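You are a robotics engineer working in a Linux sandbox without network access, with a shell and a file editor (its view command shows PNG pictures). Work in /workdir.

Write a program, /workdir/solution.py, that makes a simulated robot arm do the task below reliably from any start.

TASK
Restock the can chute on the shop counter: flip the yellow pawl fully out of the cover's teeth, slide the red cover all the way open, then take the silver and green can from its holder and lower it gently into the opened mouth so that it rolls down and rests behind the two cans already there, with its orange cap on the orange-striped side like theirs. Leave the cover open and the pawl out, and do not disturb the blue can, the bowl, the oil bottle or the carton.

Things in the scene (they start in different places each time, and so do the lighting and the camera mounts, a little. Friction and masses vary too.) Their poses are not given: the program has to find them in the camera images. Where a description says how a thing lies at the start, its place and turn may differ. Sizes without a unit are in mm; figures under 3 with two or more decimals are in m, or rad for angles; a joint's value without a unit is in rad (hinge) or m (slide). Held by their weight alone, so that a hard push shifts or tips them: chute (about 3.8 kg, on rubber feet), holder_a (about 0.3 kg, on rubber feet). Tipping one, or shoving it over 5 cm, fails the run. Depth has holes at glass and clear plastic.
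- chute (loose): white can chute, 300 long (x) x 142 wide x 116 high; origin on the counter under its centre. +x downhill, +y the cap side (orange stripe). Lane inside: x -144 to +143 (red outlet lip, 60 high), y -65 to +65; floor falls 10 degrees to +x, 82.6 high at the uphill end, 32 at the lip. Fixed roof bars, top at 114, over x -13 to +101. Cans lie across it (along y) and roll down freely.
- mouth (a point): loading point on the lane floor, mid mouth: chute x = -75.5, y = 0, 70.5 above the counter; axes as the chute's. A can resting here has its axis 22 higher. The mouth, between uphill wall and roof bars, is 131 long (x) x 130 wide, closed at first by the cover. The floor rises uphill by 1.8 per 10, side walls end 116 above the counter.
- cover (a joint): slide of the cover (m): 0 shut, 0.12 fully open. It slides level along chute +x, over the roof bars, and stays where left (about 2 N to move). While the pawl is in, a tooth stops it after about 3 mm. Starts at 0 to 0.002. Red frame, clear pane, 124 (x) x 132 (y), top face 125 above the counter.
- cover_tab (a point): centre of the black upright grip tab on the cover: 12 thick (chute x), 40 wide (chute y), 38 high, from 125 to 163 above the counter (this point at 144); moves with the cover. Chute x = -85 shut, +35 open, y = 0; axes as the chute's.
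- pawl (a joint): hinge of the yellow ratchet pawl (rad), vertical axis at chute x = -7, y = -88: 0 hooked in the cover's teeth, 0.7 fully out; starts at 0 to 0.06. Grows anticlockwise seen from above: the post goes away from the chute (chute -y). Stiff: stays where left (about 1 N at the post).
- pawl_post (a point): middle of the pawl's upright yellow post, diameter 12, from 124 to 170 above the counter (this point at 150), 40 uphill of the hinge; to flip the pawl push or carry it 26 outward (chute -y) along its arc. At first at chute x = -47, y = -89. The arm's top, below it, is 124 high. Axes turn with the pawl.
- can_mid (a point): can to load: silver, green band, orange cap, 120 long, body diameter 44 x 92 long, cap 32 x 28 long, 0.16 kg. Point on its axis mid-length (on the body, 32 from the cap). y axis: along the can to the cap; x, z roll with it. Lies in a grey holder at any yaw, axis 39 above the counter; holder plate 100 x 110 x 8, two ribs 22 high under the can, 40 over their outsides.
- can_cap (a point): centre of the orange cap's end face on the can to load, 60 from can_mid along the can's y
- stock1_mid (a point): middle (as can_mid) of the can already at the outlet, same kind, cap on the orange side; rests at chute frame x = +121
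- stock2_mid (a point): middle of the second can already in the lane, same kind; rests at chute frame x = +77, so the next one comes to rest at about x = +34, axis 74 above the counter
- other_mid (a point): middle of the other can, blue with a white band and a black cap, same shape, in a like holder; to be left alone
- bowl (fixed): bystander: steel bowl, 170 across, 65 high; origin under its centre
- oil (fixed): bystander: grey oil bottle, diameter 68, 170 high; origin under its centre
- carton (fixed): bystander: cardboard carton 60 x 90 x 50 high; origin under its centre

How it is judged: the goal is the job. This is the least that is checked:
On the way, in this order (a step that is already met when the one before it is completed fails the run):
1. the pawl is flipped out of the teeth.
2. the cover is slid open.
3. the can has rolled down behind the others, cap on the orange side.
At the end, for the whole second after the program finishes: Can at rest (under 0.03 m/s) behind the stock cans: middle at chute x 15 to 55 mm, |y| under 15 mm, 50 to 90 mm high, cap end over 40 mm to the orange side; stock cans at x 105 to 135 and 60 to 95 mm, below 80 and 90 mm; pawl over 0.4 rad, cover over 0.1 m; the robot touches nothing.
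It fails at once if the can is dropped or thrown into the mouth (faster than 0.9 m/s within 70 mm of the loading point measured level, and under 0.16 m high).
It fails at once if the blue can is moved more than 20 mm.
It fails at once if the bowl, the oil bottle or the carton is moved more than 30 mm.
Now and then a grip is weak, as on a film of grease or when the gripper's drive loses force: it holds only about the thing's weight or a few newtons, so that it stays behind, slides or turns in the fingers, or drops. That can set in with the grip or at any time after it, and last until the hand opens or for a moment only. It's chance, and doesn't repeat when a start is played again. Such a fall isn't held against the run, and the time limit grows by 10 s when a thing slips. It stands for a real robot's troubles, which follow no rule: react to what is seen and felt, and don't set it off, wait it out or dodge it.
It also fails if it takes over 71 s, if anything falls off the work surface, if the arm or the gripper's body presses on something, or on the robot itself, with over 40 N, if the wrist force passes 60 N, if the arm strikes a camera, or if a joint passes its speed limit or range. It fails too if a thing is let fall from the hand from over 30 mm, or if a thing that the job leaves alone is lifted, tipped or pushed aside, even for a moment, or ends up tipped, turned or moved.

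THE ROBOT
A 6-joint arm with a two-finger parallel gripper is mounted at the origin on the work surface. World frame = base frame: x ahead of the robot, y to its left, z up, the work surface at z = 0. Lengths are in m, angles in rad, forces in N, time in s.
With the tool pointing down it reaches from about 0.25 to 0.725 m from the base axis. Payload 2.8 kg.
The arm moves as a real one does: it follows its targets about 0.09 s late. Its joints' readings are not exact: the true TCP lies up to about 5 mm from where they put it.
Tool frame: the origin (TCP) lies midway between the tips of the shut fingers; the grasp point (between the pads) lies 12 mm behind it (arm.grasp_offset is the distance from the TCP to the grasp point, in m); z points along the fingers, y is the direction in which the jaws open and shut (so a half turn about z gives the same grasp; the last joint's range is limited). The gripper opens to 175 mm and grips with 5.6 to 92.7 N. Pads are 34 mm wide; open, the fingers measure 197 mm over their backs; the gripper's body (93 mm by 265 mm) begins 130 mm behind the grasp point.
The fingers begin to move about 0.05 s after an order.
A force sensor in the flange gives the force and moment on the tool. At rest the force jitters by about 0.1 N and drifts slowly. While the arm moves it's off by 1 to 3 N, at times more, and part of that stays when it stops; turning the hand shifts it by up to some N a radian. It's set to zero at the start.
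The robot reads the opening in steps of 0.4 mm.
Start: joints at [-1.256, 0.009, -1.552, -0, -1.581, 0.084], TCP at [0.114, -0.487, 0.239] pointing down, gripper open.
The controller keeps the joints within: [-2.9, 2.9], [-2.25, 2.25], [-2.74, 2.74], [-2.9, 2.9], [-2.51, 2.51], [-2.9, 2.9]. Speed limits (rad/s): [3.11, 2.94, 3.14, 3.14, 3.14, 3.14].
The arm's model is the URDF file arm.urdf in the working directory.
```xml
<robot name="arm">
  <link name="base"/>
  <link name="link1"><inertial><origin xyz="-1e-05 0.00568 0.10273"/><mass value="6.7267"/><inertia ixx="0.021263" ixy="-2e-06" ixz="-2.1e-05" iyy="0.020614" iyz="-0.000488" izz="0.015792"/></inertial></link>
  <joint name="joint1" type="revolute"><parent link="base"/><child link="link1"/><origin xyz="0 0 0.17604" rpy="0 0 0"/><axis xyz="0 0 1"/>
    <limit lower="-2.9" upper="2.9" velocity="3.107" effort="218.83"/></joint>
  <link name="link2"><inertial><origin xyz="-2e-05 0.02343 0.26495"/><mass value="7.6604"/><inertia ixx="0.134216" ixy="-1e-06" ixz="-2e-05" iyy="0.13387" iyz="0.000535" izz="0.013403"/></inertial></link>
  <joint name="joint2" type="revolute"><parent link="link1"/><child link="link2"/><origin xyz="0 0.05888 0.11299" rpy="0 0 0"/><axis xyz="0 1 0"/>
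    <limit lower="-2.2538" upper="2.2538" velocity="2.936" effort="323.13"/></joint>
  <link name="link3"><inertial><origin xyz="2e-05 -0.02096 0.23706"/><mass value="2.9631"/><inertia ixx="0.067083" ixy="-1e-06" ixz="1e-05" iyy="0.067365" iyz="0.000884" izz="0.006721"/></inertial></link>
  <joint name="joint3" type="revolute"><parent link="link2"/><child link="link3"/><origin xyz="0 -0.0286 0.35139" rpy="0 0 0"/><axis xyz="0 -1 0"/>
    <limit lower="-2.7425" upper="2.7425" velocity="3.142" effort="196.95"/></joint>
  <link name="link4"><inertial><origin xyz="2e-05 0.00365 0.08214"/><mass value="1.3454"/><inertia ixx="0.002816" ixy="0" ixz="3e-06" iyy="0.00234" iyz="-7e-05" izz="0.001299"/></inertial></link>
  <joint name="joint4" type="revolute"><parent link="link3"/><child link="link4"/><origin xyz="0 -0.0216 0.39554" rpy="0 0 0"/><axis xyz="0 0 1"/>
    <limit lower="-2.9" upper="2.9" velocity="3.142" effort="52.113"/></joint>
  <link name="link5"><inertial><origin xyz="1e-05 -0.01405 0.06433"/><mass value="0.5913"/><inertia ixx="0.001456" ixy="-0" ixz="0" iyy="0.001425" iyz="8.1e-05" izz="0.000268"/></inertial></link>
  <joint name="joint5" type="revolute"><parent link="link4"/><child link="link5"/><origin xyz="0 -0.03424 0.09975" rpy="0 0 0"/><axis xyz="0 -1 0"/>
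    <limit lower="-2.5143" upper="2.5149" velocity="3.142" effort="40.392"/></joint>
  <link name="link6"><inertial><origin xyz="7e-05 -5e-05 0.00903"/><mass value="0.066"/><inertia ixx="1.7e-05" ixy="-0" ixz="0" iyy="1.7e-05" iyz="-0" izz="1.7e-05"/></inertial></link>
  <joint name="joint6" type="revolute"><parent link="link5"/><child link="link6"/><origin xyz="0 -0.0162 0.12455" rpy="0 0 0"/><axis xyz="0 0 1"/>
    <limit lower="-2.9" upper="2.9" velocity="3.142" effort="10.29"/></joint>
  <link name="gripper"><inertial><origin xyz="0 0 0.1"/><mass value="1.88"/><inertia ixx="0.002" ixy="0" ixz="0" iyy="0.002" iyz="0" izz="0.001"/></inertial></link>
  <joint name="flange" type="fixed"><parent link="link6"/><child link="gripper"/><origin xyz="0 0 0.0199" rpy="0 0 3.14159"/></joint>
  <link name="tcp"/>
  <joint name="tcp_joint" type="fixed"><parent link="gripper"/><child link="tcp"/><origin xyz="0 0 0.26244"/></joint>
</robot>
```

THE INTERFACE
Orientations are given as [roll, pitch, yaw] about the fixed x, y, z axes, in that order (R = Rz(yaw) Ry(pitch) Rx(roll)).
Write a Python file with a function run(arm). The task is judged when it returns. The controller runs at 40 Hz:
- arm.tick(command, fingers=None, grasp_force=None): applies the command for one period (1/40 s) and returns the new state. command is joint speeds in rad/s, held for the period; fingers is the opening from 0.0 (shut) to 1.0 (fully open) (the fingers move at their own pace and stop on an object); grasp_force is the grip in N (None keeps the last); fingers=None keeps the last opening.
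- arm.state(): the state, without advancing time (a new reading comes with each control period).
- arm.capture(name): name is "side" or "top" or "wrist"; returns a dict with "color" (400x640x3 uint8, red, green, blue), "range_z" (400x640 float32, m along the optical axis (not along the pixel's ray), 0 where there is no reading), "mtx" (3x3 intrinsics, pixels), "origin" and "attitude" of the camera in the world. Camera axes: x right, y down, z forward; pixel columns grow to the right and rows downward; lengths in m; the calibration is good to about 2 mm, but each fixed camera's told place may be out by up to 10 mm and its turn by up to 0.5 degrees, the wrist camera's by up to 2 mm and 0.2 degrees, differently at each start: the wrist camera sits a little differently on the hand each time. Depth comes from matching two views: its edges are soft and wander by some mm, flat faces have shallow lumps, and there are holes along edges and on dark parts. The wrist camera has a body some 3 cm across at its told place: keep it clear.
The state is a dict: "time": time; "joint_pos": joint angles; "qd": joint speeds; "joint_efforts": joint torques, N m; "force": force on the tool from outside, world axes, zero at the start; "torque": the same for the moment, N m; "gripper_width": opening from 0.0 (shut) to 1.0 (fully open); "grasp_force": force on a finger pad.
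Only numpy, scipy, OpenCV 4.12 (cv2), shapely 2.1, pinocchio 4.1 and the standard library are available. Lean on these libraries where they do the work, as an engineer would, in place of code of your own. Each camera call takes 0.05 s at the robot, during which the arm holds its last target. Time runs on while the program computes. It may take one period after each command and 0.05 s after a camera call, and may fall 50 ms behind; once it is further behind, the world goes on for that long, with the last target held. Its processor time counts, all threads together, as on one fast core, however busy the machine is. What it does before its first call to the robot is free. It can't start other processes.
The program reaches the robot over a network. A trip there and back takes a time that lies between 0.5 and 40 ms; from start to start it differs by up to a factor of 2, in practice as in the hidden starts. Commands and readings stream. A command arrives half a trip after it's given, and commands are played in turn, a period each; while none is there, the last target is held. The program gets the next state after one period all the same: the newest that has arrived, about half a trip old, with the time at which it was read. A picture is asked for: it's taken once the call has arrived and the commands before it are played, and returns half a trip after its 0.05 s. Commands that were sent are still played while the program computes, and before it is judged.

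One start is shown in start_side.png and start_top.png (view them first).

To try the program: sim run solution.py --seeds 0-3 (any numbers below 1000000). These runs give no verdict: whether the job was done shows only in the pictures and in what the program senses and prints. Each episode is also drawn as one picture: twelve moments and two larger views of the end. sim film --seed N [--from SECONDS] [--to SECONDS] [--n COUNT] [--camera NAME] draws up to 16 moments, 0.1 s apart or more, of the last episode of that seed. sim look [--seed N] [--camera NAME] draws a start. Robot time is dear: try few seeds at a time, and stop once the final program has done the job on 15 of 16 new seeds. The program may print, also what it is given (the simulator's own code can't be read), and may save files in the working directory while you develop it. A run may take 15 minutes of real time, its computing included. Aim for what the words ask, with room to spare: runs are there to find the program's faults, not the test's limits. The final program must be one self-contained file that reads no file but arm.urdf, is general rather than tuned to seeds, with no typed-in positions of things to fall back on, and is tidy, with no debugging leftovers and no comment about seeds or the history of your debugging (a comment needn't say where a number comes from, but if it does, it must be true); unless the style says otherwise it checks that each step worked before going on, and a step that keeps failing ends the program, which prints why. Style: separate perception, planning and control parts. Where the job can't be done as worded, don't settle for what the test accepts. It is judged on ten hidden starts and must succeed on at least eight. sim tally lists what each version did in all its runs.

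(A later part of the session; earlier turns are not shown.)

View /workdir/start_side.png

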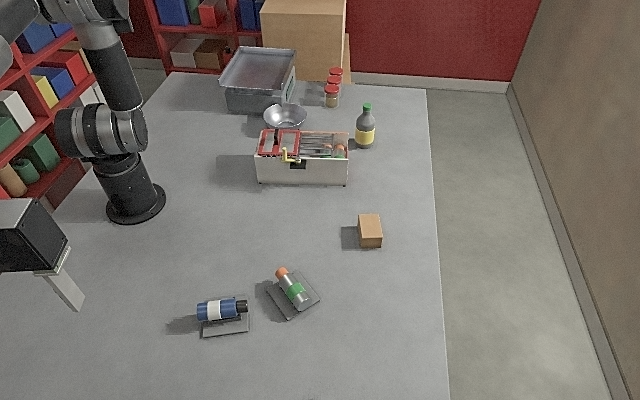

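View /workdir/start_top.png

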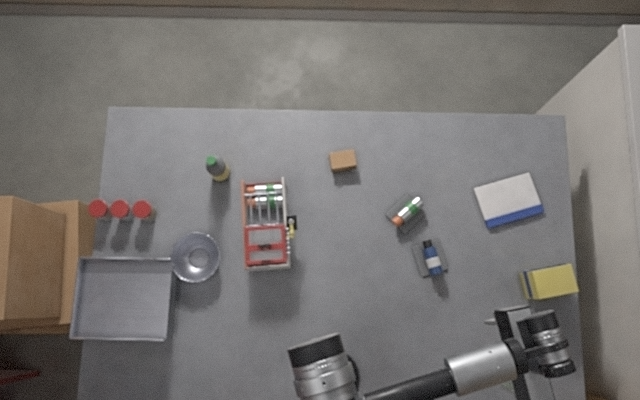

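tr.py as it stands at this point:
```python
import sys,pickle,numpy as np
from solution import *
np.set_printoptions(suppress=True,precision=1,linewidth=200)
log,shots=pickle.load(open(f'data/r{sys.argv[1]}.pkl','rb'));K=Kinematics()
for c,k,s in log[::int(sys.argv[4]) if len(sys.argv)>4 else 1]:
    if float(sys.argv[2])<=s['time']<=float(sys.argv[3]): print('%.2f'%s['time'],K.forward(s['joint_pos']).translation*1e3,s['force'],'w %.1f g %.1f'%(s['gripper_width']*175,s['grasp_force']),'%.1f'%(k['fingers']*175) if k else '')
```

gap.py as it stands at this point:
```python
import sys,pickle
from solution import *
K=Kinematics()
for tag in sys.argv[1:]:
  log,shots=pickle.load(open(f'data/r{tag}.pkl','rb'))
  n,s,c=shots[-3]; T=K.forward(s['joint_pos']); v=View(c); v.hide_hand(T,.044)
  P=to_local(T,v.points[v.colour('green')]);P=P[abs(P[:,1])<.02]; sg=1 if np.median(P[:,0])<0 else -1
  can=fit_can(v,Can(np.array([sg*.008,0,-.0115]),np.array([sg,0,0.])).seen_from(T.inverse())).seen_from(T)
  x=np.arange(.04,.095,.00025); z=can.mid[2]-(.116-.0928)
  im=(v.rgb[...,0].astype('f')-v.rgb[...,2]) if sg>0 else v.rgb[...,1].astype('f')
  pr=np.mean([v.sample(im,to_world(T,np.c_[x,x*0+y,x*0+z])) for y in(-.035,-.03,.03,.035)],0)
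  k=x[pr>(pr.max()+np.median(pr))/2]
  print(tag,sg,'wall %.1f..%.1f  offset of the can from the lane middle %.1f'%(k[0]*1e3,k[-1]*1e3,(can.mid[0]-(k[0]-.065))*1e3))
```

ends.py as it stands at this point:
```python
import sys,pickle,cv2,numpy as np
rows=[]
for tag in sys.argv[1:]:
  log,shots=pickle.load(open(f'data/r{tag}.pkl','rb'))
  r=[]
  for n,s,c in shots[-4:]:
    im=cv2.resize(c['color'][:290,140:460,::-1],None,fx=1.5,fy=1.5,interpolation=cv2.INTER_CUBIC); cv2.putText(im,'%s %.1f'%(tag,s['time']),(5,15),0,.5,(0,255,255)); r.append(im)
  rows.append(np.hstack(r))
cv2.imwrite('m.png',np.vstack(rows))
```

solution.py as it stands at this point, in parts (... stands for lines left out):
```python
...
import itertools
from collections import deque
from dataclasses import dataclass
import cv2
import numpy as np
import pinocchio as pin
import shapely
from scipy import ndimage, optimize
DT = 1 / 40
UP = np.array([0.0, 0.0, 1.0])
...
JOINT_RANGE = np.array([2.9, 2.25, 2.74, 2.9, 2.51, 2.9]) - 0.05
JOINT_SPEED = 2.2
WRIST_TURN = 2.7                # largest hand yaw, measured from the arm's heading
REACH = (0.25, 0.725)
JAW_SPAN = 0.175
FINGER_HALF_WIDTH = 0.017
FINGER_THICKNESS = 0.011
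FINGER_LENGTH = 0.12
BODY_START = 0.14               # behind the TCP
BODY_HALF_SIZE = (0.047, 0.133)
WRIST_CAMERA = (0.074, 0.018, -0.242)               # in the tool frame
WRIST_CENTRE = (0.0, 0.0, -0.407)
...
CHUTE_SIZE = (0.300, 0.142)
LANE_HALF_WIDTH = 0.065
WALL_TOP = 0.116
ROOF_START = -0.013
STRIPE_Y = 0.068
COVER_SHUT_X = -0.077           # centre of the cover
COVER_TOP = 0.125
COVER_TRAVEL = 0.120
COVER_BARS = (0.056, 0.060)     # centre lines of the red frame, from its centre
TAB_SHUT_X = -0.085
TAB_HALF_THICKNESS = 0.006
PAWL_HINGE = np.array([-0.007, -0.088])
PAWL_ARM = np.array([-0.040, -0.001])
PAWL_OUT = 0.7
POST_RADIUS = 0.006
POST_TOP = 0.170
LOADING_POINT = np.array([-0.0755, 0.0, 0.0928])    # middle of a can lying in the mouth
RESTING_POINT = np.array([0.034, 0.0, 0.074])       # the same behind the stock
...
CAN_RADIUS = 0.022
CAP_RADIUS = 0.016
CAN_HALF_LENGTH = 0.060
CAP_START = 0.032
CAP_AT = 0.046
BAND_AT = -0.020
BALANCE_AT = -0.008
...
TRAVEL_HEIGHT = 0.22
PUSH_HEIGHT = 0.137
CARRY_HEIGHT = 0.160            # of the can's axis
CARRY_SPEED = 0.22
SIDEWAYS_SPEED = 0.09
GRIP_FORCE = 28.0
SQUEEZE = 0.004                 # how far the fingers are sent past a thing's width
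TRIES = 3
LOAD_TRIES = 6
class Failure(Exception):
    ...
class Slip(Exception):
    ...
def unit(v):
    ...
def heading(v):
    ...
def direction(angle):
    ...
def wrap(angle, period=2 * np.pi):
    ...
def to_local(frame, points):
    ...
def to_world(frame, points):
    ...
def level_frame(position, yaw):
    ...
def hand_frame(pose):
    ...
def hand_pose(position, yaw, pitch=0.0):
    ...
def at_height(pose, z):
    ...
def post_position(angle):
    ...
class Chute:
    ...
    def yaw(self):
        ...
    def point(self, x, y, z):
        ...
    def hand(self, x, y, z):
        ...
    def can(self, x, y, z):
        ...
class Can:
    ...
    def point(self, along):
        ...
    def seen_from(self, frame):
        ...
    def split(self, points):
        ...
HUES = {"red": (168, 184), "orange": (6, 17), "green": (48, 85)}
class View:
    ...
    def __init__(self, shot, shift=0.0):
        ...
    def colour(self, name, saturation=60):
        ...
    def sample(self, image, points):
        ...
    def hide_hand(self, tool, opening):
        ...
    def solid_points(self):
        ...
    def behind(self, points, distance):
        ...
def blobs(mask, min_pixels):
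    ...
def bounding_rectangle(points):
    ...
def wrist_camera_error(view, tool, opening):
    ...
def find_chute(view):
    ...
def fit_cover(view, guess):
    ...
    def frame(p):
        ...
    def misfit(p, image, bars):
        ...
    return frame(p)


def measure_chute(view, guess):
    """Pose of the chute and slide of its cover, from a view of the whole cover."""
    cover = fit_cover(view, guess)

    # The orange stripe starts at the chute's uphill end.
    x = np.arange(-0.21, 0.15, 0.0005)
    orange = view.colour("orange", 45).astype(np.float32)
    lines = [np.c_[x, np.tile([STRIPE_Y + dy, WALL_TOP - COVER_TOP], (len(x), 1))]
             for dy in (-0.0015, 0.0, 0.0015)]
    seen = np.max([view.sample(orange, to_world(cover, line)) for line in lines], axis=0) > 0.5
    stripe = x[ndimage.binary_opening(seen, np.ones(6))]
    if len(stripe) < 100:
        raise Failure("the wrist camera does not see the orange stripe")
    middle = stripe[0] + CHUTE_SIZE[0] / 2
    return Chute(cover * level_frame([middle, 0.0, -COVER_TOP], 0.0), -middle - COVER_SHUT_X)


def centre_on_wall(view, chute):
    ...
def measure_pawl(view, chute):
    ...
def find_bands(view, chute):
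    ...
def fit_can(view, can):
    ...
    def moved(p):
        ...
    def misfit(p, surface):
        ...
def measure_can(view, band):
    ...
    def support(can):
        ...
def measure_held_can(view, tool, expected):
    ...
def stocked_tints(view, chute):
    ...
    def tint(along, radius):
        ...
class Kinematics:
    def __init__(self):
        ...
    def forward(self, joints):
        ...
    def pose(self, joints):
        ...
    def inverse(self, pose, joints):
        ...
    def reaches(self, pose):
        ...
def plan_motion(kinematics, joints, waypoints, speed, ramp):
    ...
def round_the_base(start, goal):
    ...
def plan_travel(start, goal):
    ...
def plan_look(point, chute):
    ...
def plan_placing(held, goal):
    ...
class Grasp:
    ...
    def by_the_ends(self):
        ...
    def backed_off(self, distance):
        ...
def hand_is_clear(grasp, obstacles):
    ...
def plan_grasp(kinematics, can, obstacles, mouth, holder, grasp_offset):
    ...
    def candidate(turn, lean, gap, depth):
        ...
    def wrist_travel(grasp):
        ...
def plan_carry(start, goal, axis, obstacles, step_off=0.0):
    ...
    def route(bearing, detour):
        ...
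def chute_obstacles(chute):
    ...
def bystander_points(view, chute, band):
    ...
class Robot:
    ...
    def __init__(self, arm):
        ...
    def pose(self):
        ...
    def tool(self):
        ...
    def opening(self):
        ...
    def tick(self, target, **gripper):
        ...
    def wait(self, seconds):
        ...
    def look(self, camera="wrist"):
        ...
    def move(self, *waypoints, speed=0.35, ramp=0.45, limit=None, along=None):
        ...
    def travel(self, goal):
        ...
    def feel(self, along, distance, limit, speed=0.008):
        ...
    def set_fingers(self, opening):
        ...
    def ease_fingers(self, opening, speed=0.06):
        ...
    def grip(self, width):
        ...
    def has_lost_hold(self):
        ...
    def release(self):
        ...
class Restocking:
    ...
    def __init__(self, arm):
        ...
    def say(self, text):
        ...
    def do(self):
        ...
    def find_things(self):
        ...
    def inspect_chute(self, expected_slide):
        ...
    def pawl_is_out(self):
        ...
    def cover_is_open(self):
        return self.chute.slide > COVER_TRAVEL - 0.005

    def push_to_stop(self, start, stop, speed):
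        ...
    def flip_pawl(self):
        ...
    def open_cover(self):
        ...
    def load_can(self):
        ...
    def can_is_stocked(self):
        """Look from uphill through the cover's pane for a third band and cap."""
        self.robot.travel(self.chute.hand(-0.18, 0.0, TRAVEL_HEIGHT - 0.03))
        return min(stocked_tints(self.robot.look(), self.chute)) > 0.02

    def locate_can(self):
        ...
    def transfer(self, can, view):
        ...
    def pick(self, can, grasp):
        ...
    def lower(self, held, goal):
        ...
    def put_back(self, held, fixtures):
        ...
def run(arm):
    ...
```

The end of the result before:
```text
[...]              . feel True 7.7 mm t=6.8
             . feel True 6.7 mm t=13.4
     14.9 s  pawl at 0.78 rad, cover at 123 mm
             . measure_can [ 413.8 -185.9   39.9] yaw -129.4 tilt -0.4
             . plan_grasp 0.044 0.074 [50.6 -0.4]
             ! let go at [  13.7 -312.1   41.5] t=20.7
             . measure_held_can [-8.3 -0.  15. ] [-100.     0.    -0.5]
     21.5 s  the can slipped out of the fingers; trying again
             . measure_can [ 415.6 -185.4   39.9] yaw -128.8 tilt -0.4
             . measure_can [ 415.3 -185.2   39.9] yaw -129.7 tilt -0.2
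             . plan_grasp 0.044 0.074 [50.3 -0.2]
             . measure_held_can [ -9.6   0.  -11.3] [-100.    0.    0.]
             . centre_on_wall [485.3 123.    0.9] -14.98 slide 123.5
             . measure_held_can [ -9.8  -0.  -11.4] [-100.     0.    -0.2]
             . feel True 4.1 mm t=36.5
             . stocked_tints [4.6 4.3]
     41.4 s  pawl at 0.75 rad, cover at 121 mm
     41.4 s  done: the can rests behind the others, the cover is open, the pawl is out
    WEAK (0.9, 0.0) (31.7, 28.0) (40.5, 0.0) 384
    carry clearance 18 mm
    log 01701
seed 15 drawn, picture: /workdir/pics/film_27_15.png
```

```bash
cd /workdir; python3 tr.py 01701 19.9 21.6 3; python3 gap.py 01701; python3 - <<'E'
import pickle
from solution import *
log,shots=pickle.load(open('data/r01701.pkl','rb'));ims=[]
for i in(4,5,-1):
  v=View(shots[i][2]);ch=measure_chute(v,find_chute(View(shots[1][2])));print(ch.frame.translation,np.degrees(ch.yaw),ch.slide,measure_pawl(v,ch))
  im=cv2.resize(v.rgb[:270,220:430,::-1],None,fx=3,fy=3,interpolation=cv2.INTER_CUBIC)
  for p in[(-.15,.071,.116),(-.15,-.071,.116),(-.007,-.088,.13),(*post_position(.7),.17)]+[(-.077+ch.slide+a,b,.125) for a in(-.062,.062) for b in(-.066,.066)]:
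    u=v.matrix@to_local(v.camera,ch.point(*p));cv2.circle(im,(int((u[0]/u[2]-220)*3+1.5),int(u[1]/u[2]*3+1.5)),2,(255,0,0),-1)
  ims.append(im)
cv2.imwrite('m.png',np.hstack(ims))
E
```

View /workdir/m.png

```text
19.97 [ 419.1 -180.    28.7] [-4.7 -3.6  0.9] w 46.5 g 0.0 40.0
20.04 [ 419.1 -179.8   28.6] [-5.4 -3.2  1.1] w 43.7 g 28.0 
20.12 [ 419.1 -179.9   28.6] [-5.4 -3.2  0.8] w 43.7 g 28.0 
20.19 [ 419.1 -179.8   28.6] [-5.  -3.1  0.9] w 43.7 g 28.0 
20.27 [ 419.1 -179.8   28.6] [-5.4 -2.8  0.9] w 43.7 g 28.0 
20.34 [ 419.1 -179.8   28.6] [-5.2 -3.   0.6] w 43.7 g 28.0 
20.42 [ 419.1 -179.8   28.6] [-5.2 -2.8  0.8] w 43.7 g 28.0 
20.49 [ 419.2 -179.9   28.8] [-5.1 -3.  -0.6] w 43.7 g 28.0 
20.57 [ 418.6 -179.7   30.9] [-5.4 -4.4 -2.3] w 43.7 g 28.0 
20.64 [ 418.  -179.5   36.9] [-5.2 -4.2 -1.3] w 43.7 g 28.0 
20.72 [ 419.1 -179.8   45.2] [-5.3 -3.7 -0.2] w 43.7 g 28.0 46.0
20.79 [ 420.3 -180.2   51.8] [-4.6 -3.8  1.8] w 44.7 g 0.0 46.0
20.87 [ 420.7 -180.2   54.7] [-5.  -3.6  1.5] w 45.8 g 0.0 46.0
20.94 [ 420.2 -180.    54.9] [-5. -4. -0.] w 45.8 g 0.0 
21.02 [ 420.1 -179.9   54.9] [-5.2 -4.   0.1] w 42.6 g 0.0 
21.18 [ 420.  -179.9   54.9] [-5.2 -3.9 -0. ] w 40.1 g 0.0 
21.25 [ 420.  -179.9   54.9] [-5.1 -4.   0. ] w 40.1 g 0.0 
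21.32 [ 420.  -179.9   54.9] [-5.2 -4.4  0.1] w 40.1 g 0.0 
21.40 [ 419.9 -179.9   54.9] [-5.4 -4.2  0.1] w 40.1 g 0.0 
21.48 [ 419.9 -179.9   54.8] [-5.1 -3.7 -0. ] w 40.1 g 0.0 
01701 -1 wall 56.5..62.0  offset of the can from the lane middle -1.1
[0.48816942 0.12740918 0.00084165] -14.547088493294735 0.001999999999999877 0.7123489131106129
[0.4864717  0.12719554 0.00090212] -14.96801233369964 0.12349999999999998 0.7794264164571323
[0.48761429 0.12676025 0.00089197] -14.84209043888349 0.12199999999999998 0.7590653960081482
```

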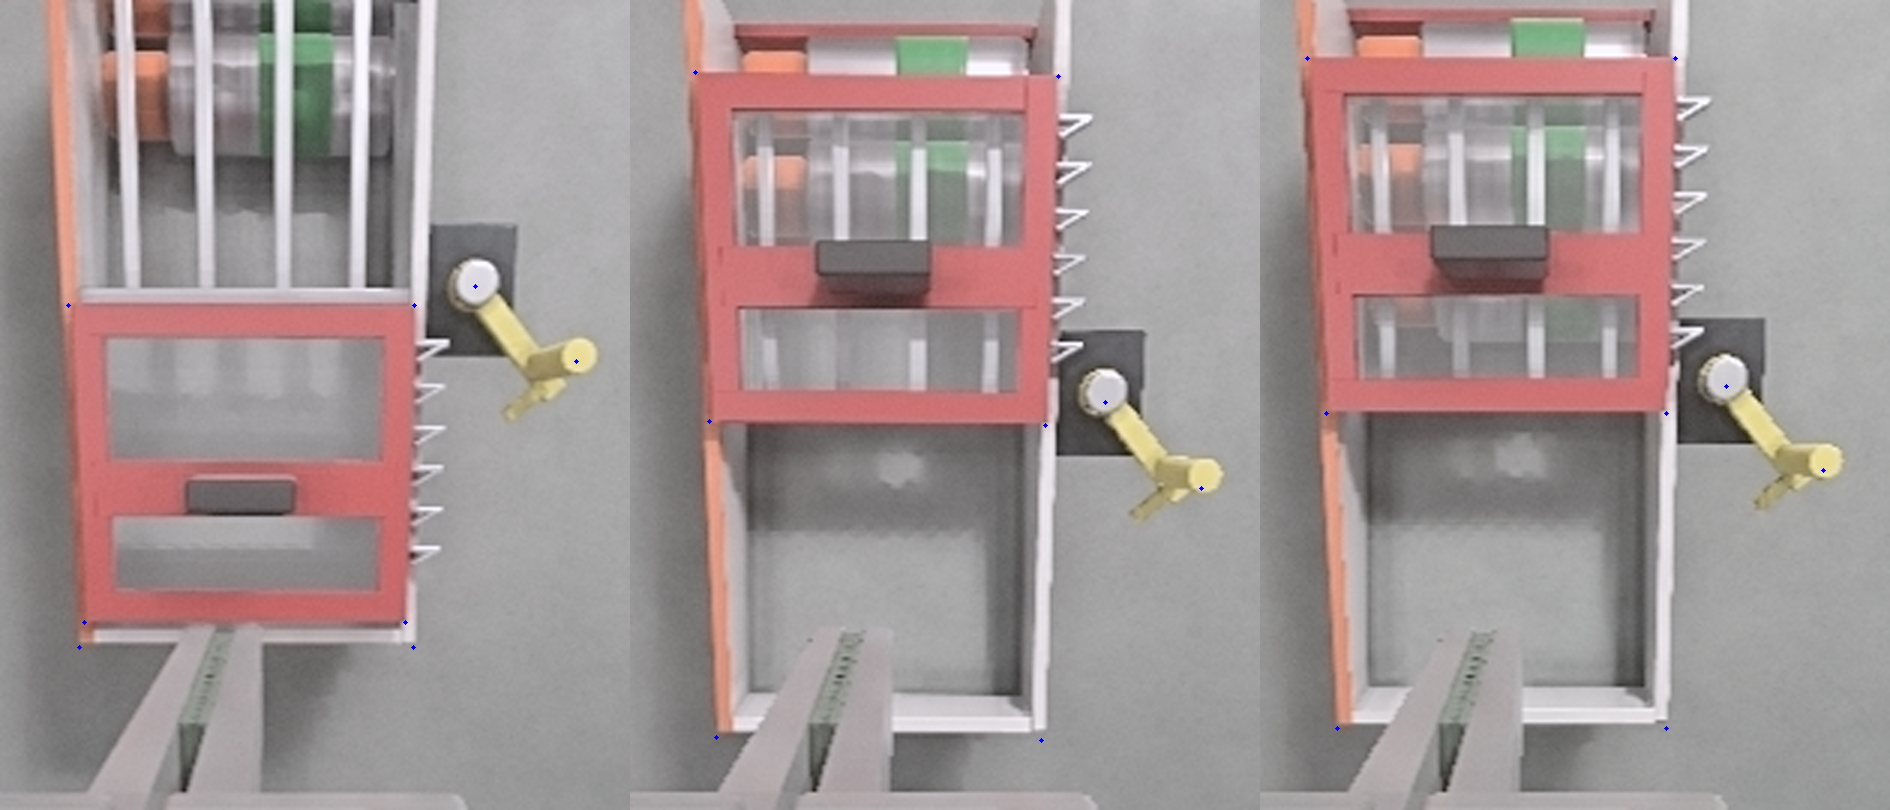

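```bash
cd /workdir; python3 - <<'E'
s=open('solution.py').read()
def rep(a,b):
    global s
    assert s.count(a)==1,a
    s=s.replace(a,b)
def span(a,b,new):
    global s
    i=s.index(a);j=s.index(b,i); s=s[:i]+new+s[j:]
span("    # The orange stripe starts","    return Chute(cover *",'''    # The orange stripe starts at the chute's uphill end.  Colour bleeds past an
    # edge, so the end is taken where the tint is half as strong as just inside.
    x = np.arange(-0.21, 0.15, 0.0005)
    lines = [to_world(cover, np.c_[x, np.tile([STRIPE_Y + dy, WALL_TOP - COVER_TOP], (len(x), 1))])
             for dy in (-0.0015, 0.0, 0.0015)]
    orange, tint = (np.max([view.sample(image, line) for line in lines], axis=0) for image in
                    (np.float32(view.colour("orange", 45)),
                     np.float32(view.rgb[..., 0]) - view.rgb[..., 2]))
    stripe = ndimage.binary_opening(orange > 0.5, np.ones(6))
    if stripe.sum() < 100:
        raise Failure("the wrist camera does not see the orange stripe")
    middle = x[stripe & (tint > tint[stripe][:16].max() / 2)][0] + CHUTE_SIZE[0] / 2
''')
rep("self.chute)) > 0.02","self.chute)) > 0.015")
rep("self.chute.slide > COVER_TRAVEL - 0.005","self.chute.slide > COVER_TRAVEL - 0.006")
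open('solution.py','w').write(s)
E
python3 - <<'E'
import pickle
from solution import *
for tag in '01701 71178 69282 11242 75906 34547 77384 53366 55549 59797 09590 14371 65426 56802 08953'.split():
  log,shots=pickle.load(open(f'data/r{tag}.pkl','rb'));o=[]
  g=find_chute(View(shots[1][2])); g2=find_chute(View(shots[2][2]))
  for i in(3,4,5):
    v=View(shots[i][2]);ch=measure_chute(v,g);o.append('%.1f %.2f'%(ch.slide*1e3,measure_pawl(v,ch)))
  print(tag,o,'side chute',g2 is not None,'bands',[len(find_bands(View(shots[i][2]),g)) for i in(1,2)])
E
awk 'length>100' solution.py; sed -n '/= Control/,$p' solution.py
```

```text
01701 ['1.5 0.05', '0.5 0.69', '121.0 0.73'] side chute True bands [0, 2]
71178 ['0.5 0.05', '1.0 0.70', '121.0 0.73'] side chute True bands [1, 1]
69282 ['1.0 0.00', '1.0 0.69', '120.5 0.70'] side chute True bands [1, 1]
11242 ['1.5 0.00', '1.0 0.68', '119.5 0.68'] side chute True bands [1, 1]
75906 ['1.5 0.03', '0.5 0.67', '119.5 0.68'] side chute False bands [1, 1]
34547 ['2.5 0.04', '1.0 0.68', '119.5 0.69'] side chute False bands [1, 1]
77384 ['1.5 -0.01', '0.5 0.66', '120.0 0.67'] side chute False bands [1, 1]
53366 ['-0.5 0.01', '0.5 0.68', '119.5 0.66'] side chute True bands [1, 1]
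55549 ['1.0 0.04', '-0.5 0.66', '120.0 0.68'] side chute False bands [1, 2]
59797 ['2.0 0.04', '-0.5 0.65', '120.5 0.69'] side chute False bands [1, 1]
09590 ['2.0 -0.01', '0.5 0.66', '120.5 0.71'] side chute False bands [1, 1]
14371 ['2.0 0.01', '-0.5 0.64', '119.5 0.67'] side chute False bands [1, 1]
65426 ['1.5 -0.00', '-0.0 0.65', '119.5 0.66'] side chute False bands [1, 1]
56802 ['1.5 -0.01', '-0.5 0.64', '119.0 0.67'] side chute False bands [1, 1]
08953 ['1.5 0.04', '-1.0 0.63', '120.0 0.66'] side chute False bands [1, 1]
# ================================================================== Control

class Robot:
    """Streams joint targets to the arm, works the gripper and takes the pictures."""

    def __init__(self, arm):
        self.kinematics = Kinematics()
        self.arm = arm
        self.state = arm.state()
        self.target = np.array(self.state["joint_pos"], float)
        self.forces = deque([self.state["force"]], maxlen=4)
        self.held_width = None
        self.camera_error = wrist_camera_error(View(arm.capture("wrist")), self.tool, self.opening)

    @property
    def pose(self):
        """The commanded hand pose."""
        return self.kinematics.pose(self.target)

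    @property
    def tool(self):
        """The measured tool frame."""
        return self.kinematics.forward(np.asarray(self.state["joint_pos"], float))

    @property
    def opening(self):
        return self.state["gripper_width"] * JAW_SPAN

    def tick(self, target, **gripper):
        self.state = self.arm.tick((target - self.target) / DT, **gripper)
        self.target = target
        self.forces.append(self.state["force"])

    def wait(self, seconds):
        for _ in range(round(seconds / DT)):
            self.tick(self.target)

    def look(self, camera="wrist"):
        if camera != "wrist":
            return View(self.arm.capture(camera))
        self.wait(0.2)
        view = View(self.arm.capture(camera), -self.tool.rotation @ self.camera_error)
        view.hide_hand(self.tool, self.opening)
        return view

    def move(self, *waypoints, speed=0.35, ramp=0.45, limit=None, along=None):
        """Follow waypoints; return False if a force over the limit cut the move short.

        Only the force against the direction `along` counts, if that is given.
        Raises Slip if the fingers close on nothing while they should hold the can.
        """
        rest = np.mean(self.forces, axis=0)
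        for target in plan_motion(self.kinematics, self.target, waypoints, speed, ramp):
            step = target - self.target
            self.tick(target)
            if self.has_lost_hold():
                for share in np.linspace(0.9, 0.0, 8):
                    self.tick(self.target + share * step)
                raise Slip("the can slipped out of the fingers")
            force = (self.forces[-1] + self.forces[-2]) / 2 - rest
            if limit and (np.linalg.norm(force) if along is None else -force @ along) > limit:
                # The target runs ahead of the arm: take that lead back.
                for _ in range(4):
                    self.tick(self.target - step)
                return False
        return True

    def travel(self, goal):
        self.move(*plan_travel(self.pose, goal), speed=0.45, ramp=0.5)

    def feel(self, along, distance, limit, speed=0.008):
        """Creep along a direction until something resists; return whether it did."""
        self.wait(0.2)
        return not self.move(self.pose + np.r_[distance * along, 0.0, 0.0], speed=speed,
                             ramp=0.1, limit=limit, along=along)

    def set_fingers(self, opening):
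        self.held_width = None
        self.tick(self.target, fingers=opening / JAW_SPAN, grasp_force=GRIP_FORCE)

    def ease_fingers(self, opening, speed=0.06):
        steps = 2 + int(abs(opening - self.opening) / (speed * DT))
        for width in np.linspace(self.opening, opening, steps)[1:]:
            self.set_fingers(width)

    def grip(self, width):
        """Close gently on a thing of a known width; raise Slip if no firm grip is felt.

        The fingers are not sent shut: if the can stayed behind, they would ride over
        its round top and wedge it down with many times their own force.
        """
        self.ease_fingers(width - SQUEEZE)
        self.wait(0.3)
        if abs(self.opening - width) > 0.003 or self.state["grasp_force"] < 0.4 * GRIP_FORCE:
            raise Slip(f"poor grip ({self.opening * 1000:.0f} mm, "
                       f"{self.state['grasp_force']:.0f} N)")
        self.held_width = width

    def has_lost_hold(self):
        return (self.held_width is not None and self.state["grasp_force"] < 1.0
                and self.opening < self.held_width - SQUEEZE / 2)

    def release(self):
        self.ease_fingers(min(self.opening + 0.012, JAW_SPAN), speed=0.03)
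        self.wait(0.2)


# ===================================================================== Task

class Restocking:
    """The job, step by step."""

    def __init__(self, arm):
        self.robot = Robot(arm)
        self.grasp_offset = arm.grasp_offset
        self.chute = None
        self.pawl = None
        self.band = None            # where the can to load was last seen
        self.holder = None          # pose of the can in its holder
        self.bystanders = None

    def say(self, text):
        print(f"{self.robot.state['time']:5.1f} s  {text}")

    def do(self):
        self.find_things()
        self.inspect_chute(0.0)
        self.flip_pawl()
        self.open_cover()
        self.load_can()
        self.inspect_chute(COVER_TRAVEL)
        if not self.pawl_is_out():
            self.flip_pawl()
        if not self.cover_is_open():
            self.open_cover()

    def find_things(self):
        views = [self.robot.look("top"), self.robot.look("side")]
        self.chute = find_chute(views[0]) or find_chute(views[1])
        if self.chute is None:
            raise Failure("neither fixed camera shows the chute")
        bands = find_bands(views[0], self.chute) or find_bands(views[1], self.chute)
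        if not bands:
            raise Failure("neither fixed camera shows the can")
        self.band = bands[0]
        self.bystanders = bystander_points(views[0], self.chute, self.band)

    def inspect_chute(self, expected_slide):
        """Measure the chute, the cover and the pawl from where the fingers hide least."""
        self.robot.set_fingers(0.0)
        self.robot.travel(self.chute.hand(-0.135 + expected_slide / 3, 0.0, TRAVEL_HEIGHT))
        view = self.robot.look()
        self.chute = measure_chute(view, self.chute)
        self.pawl = measure_pawl(view, self.chute)
        self.say(f"pawl at {self.pawl:.2f} rad, cover at {self.chute.slide * 1000:.0f} mm")

    def pawl_is_out(self):
        return self.pawl > PAWL_OUT - 0.12

    def cover_is_open(self):
        return self.chute.slide > COVER_TRAVEL - 0.006

    def push_to_stop(self, start, stop, speed):
        """Push with the shut fingers between two chute (x, y); return whether a stop was felt."""
        robot, felt = self.robot, False
        start, stop = self.chute.hand(*start, PUSH_HEIGHT), self.chute.hand(*stop, PUSH_HEIGHT)
        ahead = unit(stop - start)
        robot.move(at_height(start, POST_TOP + 0.02))
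        robot.wait(0.15)
        if robot.move(start, speed=0.08, ramp=0.25, limit=8.0, along=-UP):
            if robot.move(stop - 0.004 * ahead, speed=speed, ramp=0.25, limit=10.0,
                          along=ahead[:3]):
                felt = robot.feel(ahead[:3], 0.013, limit=4.5)
            robot.move(robot.pose - 0.008 * ahead, speed=0.06, ramp=0.2)
        return felt

    def flip_pawl(self):
        standoff, out = POST_RADIUS + FINGER_THICKNESS, post_position(PAWL_OUT)
        for _ in range(TRIES):
            post = post_position(self.pawl)
            x = (post[0] + out[0]) / 2
            felt = self.push_to_stop((x, post[1] + standoff + 0.01), (x, out[1] + standoff), 0.04)
            self.inspect_chute(self.chute.slide)
            if felt and self.pawl_is_out():
                break
        if not self.pawl_is_out():
            raise Failure("the pawl does not come fully out")

    def open_cover(self):
        touching = TAB_SHUT_X - TAB_HALF_THICKNESS - FINGER_HALF_WIDTH
        for _ in range(TRIES):
            felt = self.push_to_stop((touching + self.chute.slide - 0.01, 0.0),
                                     (touching + COVER_TRAVEL, 0.0), 0.07)
            self.inspect_chute(COVER_TRAVEL)
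            if felt and self.cover_is_open():
                break
        if not self.cover_is_open():
            raise Failure("the cover does not open fully")

    def load_can(self):
        searches = 0
        for _ in range(LOAD_TRIES):
            found = self.locate_can()
            if found:
                try:
                    self.transfer(*found)
                except Slip as slip:
                    self.say(f"{slip}; trying again")
                    self.band = self.robot.pose[:3]
                    self.robot.release()
                    continue
            if self.can_is_stocked():
                return
            self.say("the can is not behind the others")
            searches = 0 if found else searches + 1
            if searches == 2:
                raise Failure("the can is out of sight, or too far hidden to be gripped")
            self.band = self.chute.point(*LOADING_POINT)
        raise Failure(f"the can is not loaded after {LOAD_TRIES} tries")

    def can_is_stocked(self):
        """Look from uphill through the cover's pane for a third band and cap."""
        self.robot.travel(self.chute.hand(-0.18, 0.0, TRAVEL_HEIGHT - 0.03))
        return min(stocked_tints(self.robot.look(), self.chute)) > 0.015

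    def locate_can(self):
        """The can, at rest, and the wrist view it was measured in; None if it is not seen."""
        robot, last, misses = self.robot, None, 0
        for _ in range(25):
            pose = plan_look(self.band, self.chute)
            if misses or np.linalg.norm((pose - robot.pose)[:3]) > 0.03:
                robot.travel(pose + [0.0, 0.0, 0.0, (0.0, 0.0, 1.2, -1.2)[misses], 0.0])
            view = robot.look()
            bands = find_bands(view, self.chute)
            can = next(filter(None, (measure_can(view, band) for band in bands)), None)
            if can is None:
                bands = (bands or find_bands(robot.look("side"), self.chute)
                         or find_bands(robot.look("top"), self.chute))
                misses += 1
                if not bands or misses > TRIES:
                    return None
                self.band = bands[0]
                continue
            self.band, misses = can.point(BAND_AT), 0
            if self.holder is None:
                self.holder = last = Can(can.mid, unit(can.axis * [1.0, 1.0, 0.0]))
            if last and np.linalg.norm(can.mid - last.mid) < 0.0015:
                return can, view
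            last = can
        raise Failure("the can does not come to rest")

    def transfer(self, can, view):
        """Pick the can up and lay it in the mouth; raises Slip if it has to be taken anew."""
        robot = self.robot
        fixtures = np.vstack([self.bystanders, chute_obstacles(self.chute)])
        seen = view.solid_points()
        seen = seen[np.linalg.norm(seen[:, :2] - can.mid[:2], axis=1) < 0.2]
        mouth = self.chute.can(*LOADING_POINT)
        grasp = plan_grasp(robot.kinematics, can, np.vstack([seen, fixtures[fixtures[:, 2] > 0.1]]),
                           mouth, self.holder, self.grasp_offset)
        held = self.pick(can, grasp)
        if grasp.by_the_ends:
            self.put_back(held, fixtures)
            raise Slip("the can could only be taken by its ends")

        # The way in passes uphill of the pawl's post.
        gate, inside, above = (plan_placing(held, self.chute.can(x, y, CARRY_HEIGHT)) for x, y in
                               ((-0.115, -0.19), (-0.10, -0.05), LOADING_POINT[:2]))
        step_off = 0.11 if np.linalg.norm(can.mid - self.holder.mid) < 0.05 else 0.0
        waypoints, speeds = plan_carry(robot.pose, gate, mouth.axis, fixtures, step_off)
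        robot.move(*waypoints, inside, above, speed=speeds + [CARRY_SPEED] * 2, ramp=0.5)
        for _ in range(TRIES):
            view = robot.look()
            self.chute = centre_on_wall(view, self.chute)
            measured = measure_held_can(view, robot.tool, held)
            held = measured or held
            if measured is None or abs(held.axis[2]) > 0.45:
                break
            if self.lower(held, self.chute.can(*LOADING_POINT)):
                robot.release()
                robot.move(at_height(robot.pose, CARRY_HEIGHT), speed=0.08, ramp=0.3)
                return
            self.say("the can met something on its way into the mouth")
            robot.move(at_height(robot.pose, above[2]), speed=0.1)
        robot.move(at_height(robot.pose, TRAVEL_HEIGHT + 0.03), speed=CARRY_SPEED)
        self.put_back(held, fixtures)
        raise Slip("the can does not go into the mouth as it is held")

    def pick(self, can, grasp):
        """Grip and lift the can; return its pose in the tool frame."""
        robot = self.robot
        robot.set_fingers(grasp.opening)
        robot.travel(grasp.backed_off(0.055))
        robot.wait(0.25)
        if not robot.move(grasp.pose, speed=0.07, ramp=0.3, limit=7.0,
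                          along=hand_frame(grasp.pose).rotation[:, 2]):
            robot.move(grasp.backed_off(0.055), speed=0.1)
            raise Slip("the fingers met something on their way to the can")
        try:
            robot.grip(grasp.width)
        except Slip:
            robot.release()
            robot.move(grasp.backed_off(0.055), speed=0.15, ramp=0.3)
            raise
        held = can.seen_from(hand_frame(grasp.pose))
        robot.move(grasp.backed_off(0.025), speed=0.1, ramp=0.3)
        if grasp.by_the_ends:
            return held
        lifted = measure_held_can(robot.look(), robot.tool, held)
        if (lifted is None or np.linalg.norm(lifted.axis - held.axis) > 0.12
                or (lifted.point(BALANCE_AT) - held.point(BALANCE_AT))[2] > 0.005):
            way_back = (grasp.pose - robot.pose)[:3]
            robot.feel(unit(way_back), np.linalg.norm(way_back), limit=3.0, speed=0.015)
            raise Slip("the can moved in the fingers")
        return lifted

    def lower(self, held, goal):
        """Lower the held can until it is felt to rest; return whether that is at the goal."""
        robot = self.robot
        pose = plan_placing(held, goal)
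        robot.move(at_height(pose, robot.pose[2]), speed=0.05, ramp=0.15)
        if robot.move(at_height(pose, pose[2] + 0.004), speed=0.045, ramp=0.3, limit=5.0,
                      along=-UP):
            robot.feel(-UP, 0.009, limit=2.0, speed=0.007)
        # A can that has sunk in the fingers arrives early, but not as early as the walls' tops.
        return robot.pose[2] - pose[2] < 0.02

    def put_back(self, held, fixtures):
        """Lay the held can in its holder, to be taken anew."""
        robot = self.robot
        above = plan_placing(held, Can(self.holder.mid + 0.05 * UP, self.holder.axis))
        waypoints, speeds = plan_carry(robot.pose, above, self.holder.axis, fixtures)
        robot.move(*waypoints, speed=speeds, ramp=0.5)
        robot.wait(0.2)
        self.lower(held, self.holder)


def run(arm):
    job = Restocking(arm)
    try:
        job.do()
        job.say("done: the can rests behind the others, the cover is open, the pawl is out")
    except Failure as failure:
        job.say(f"giving up: {failure}")
```

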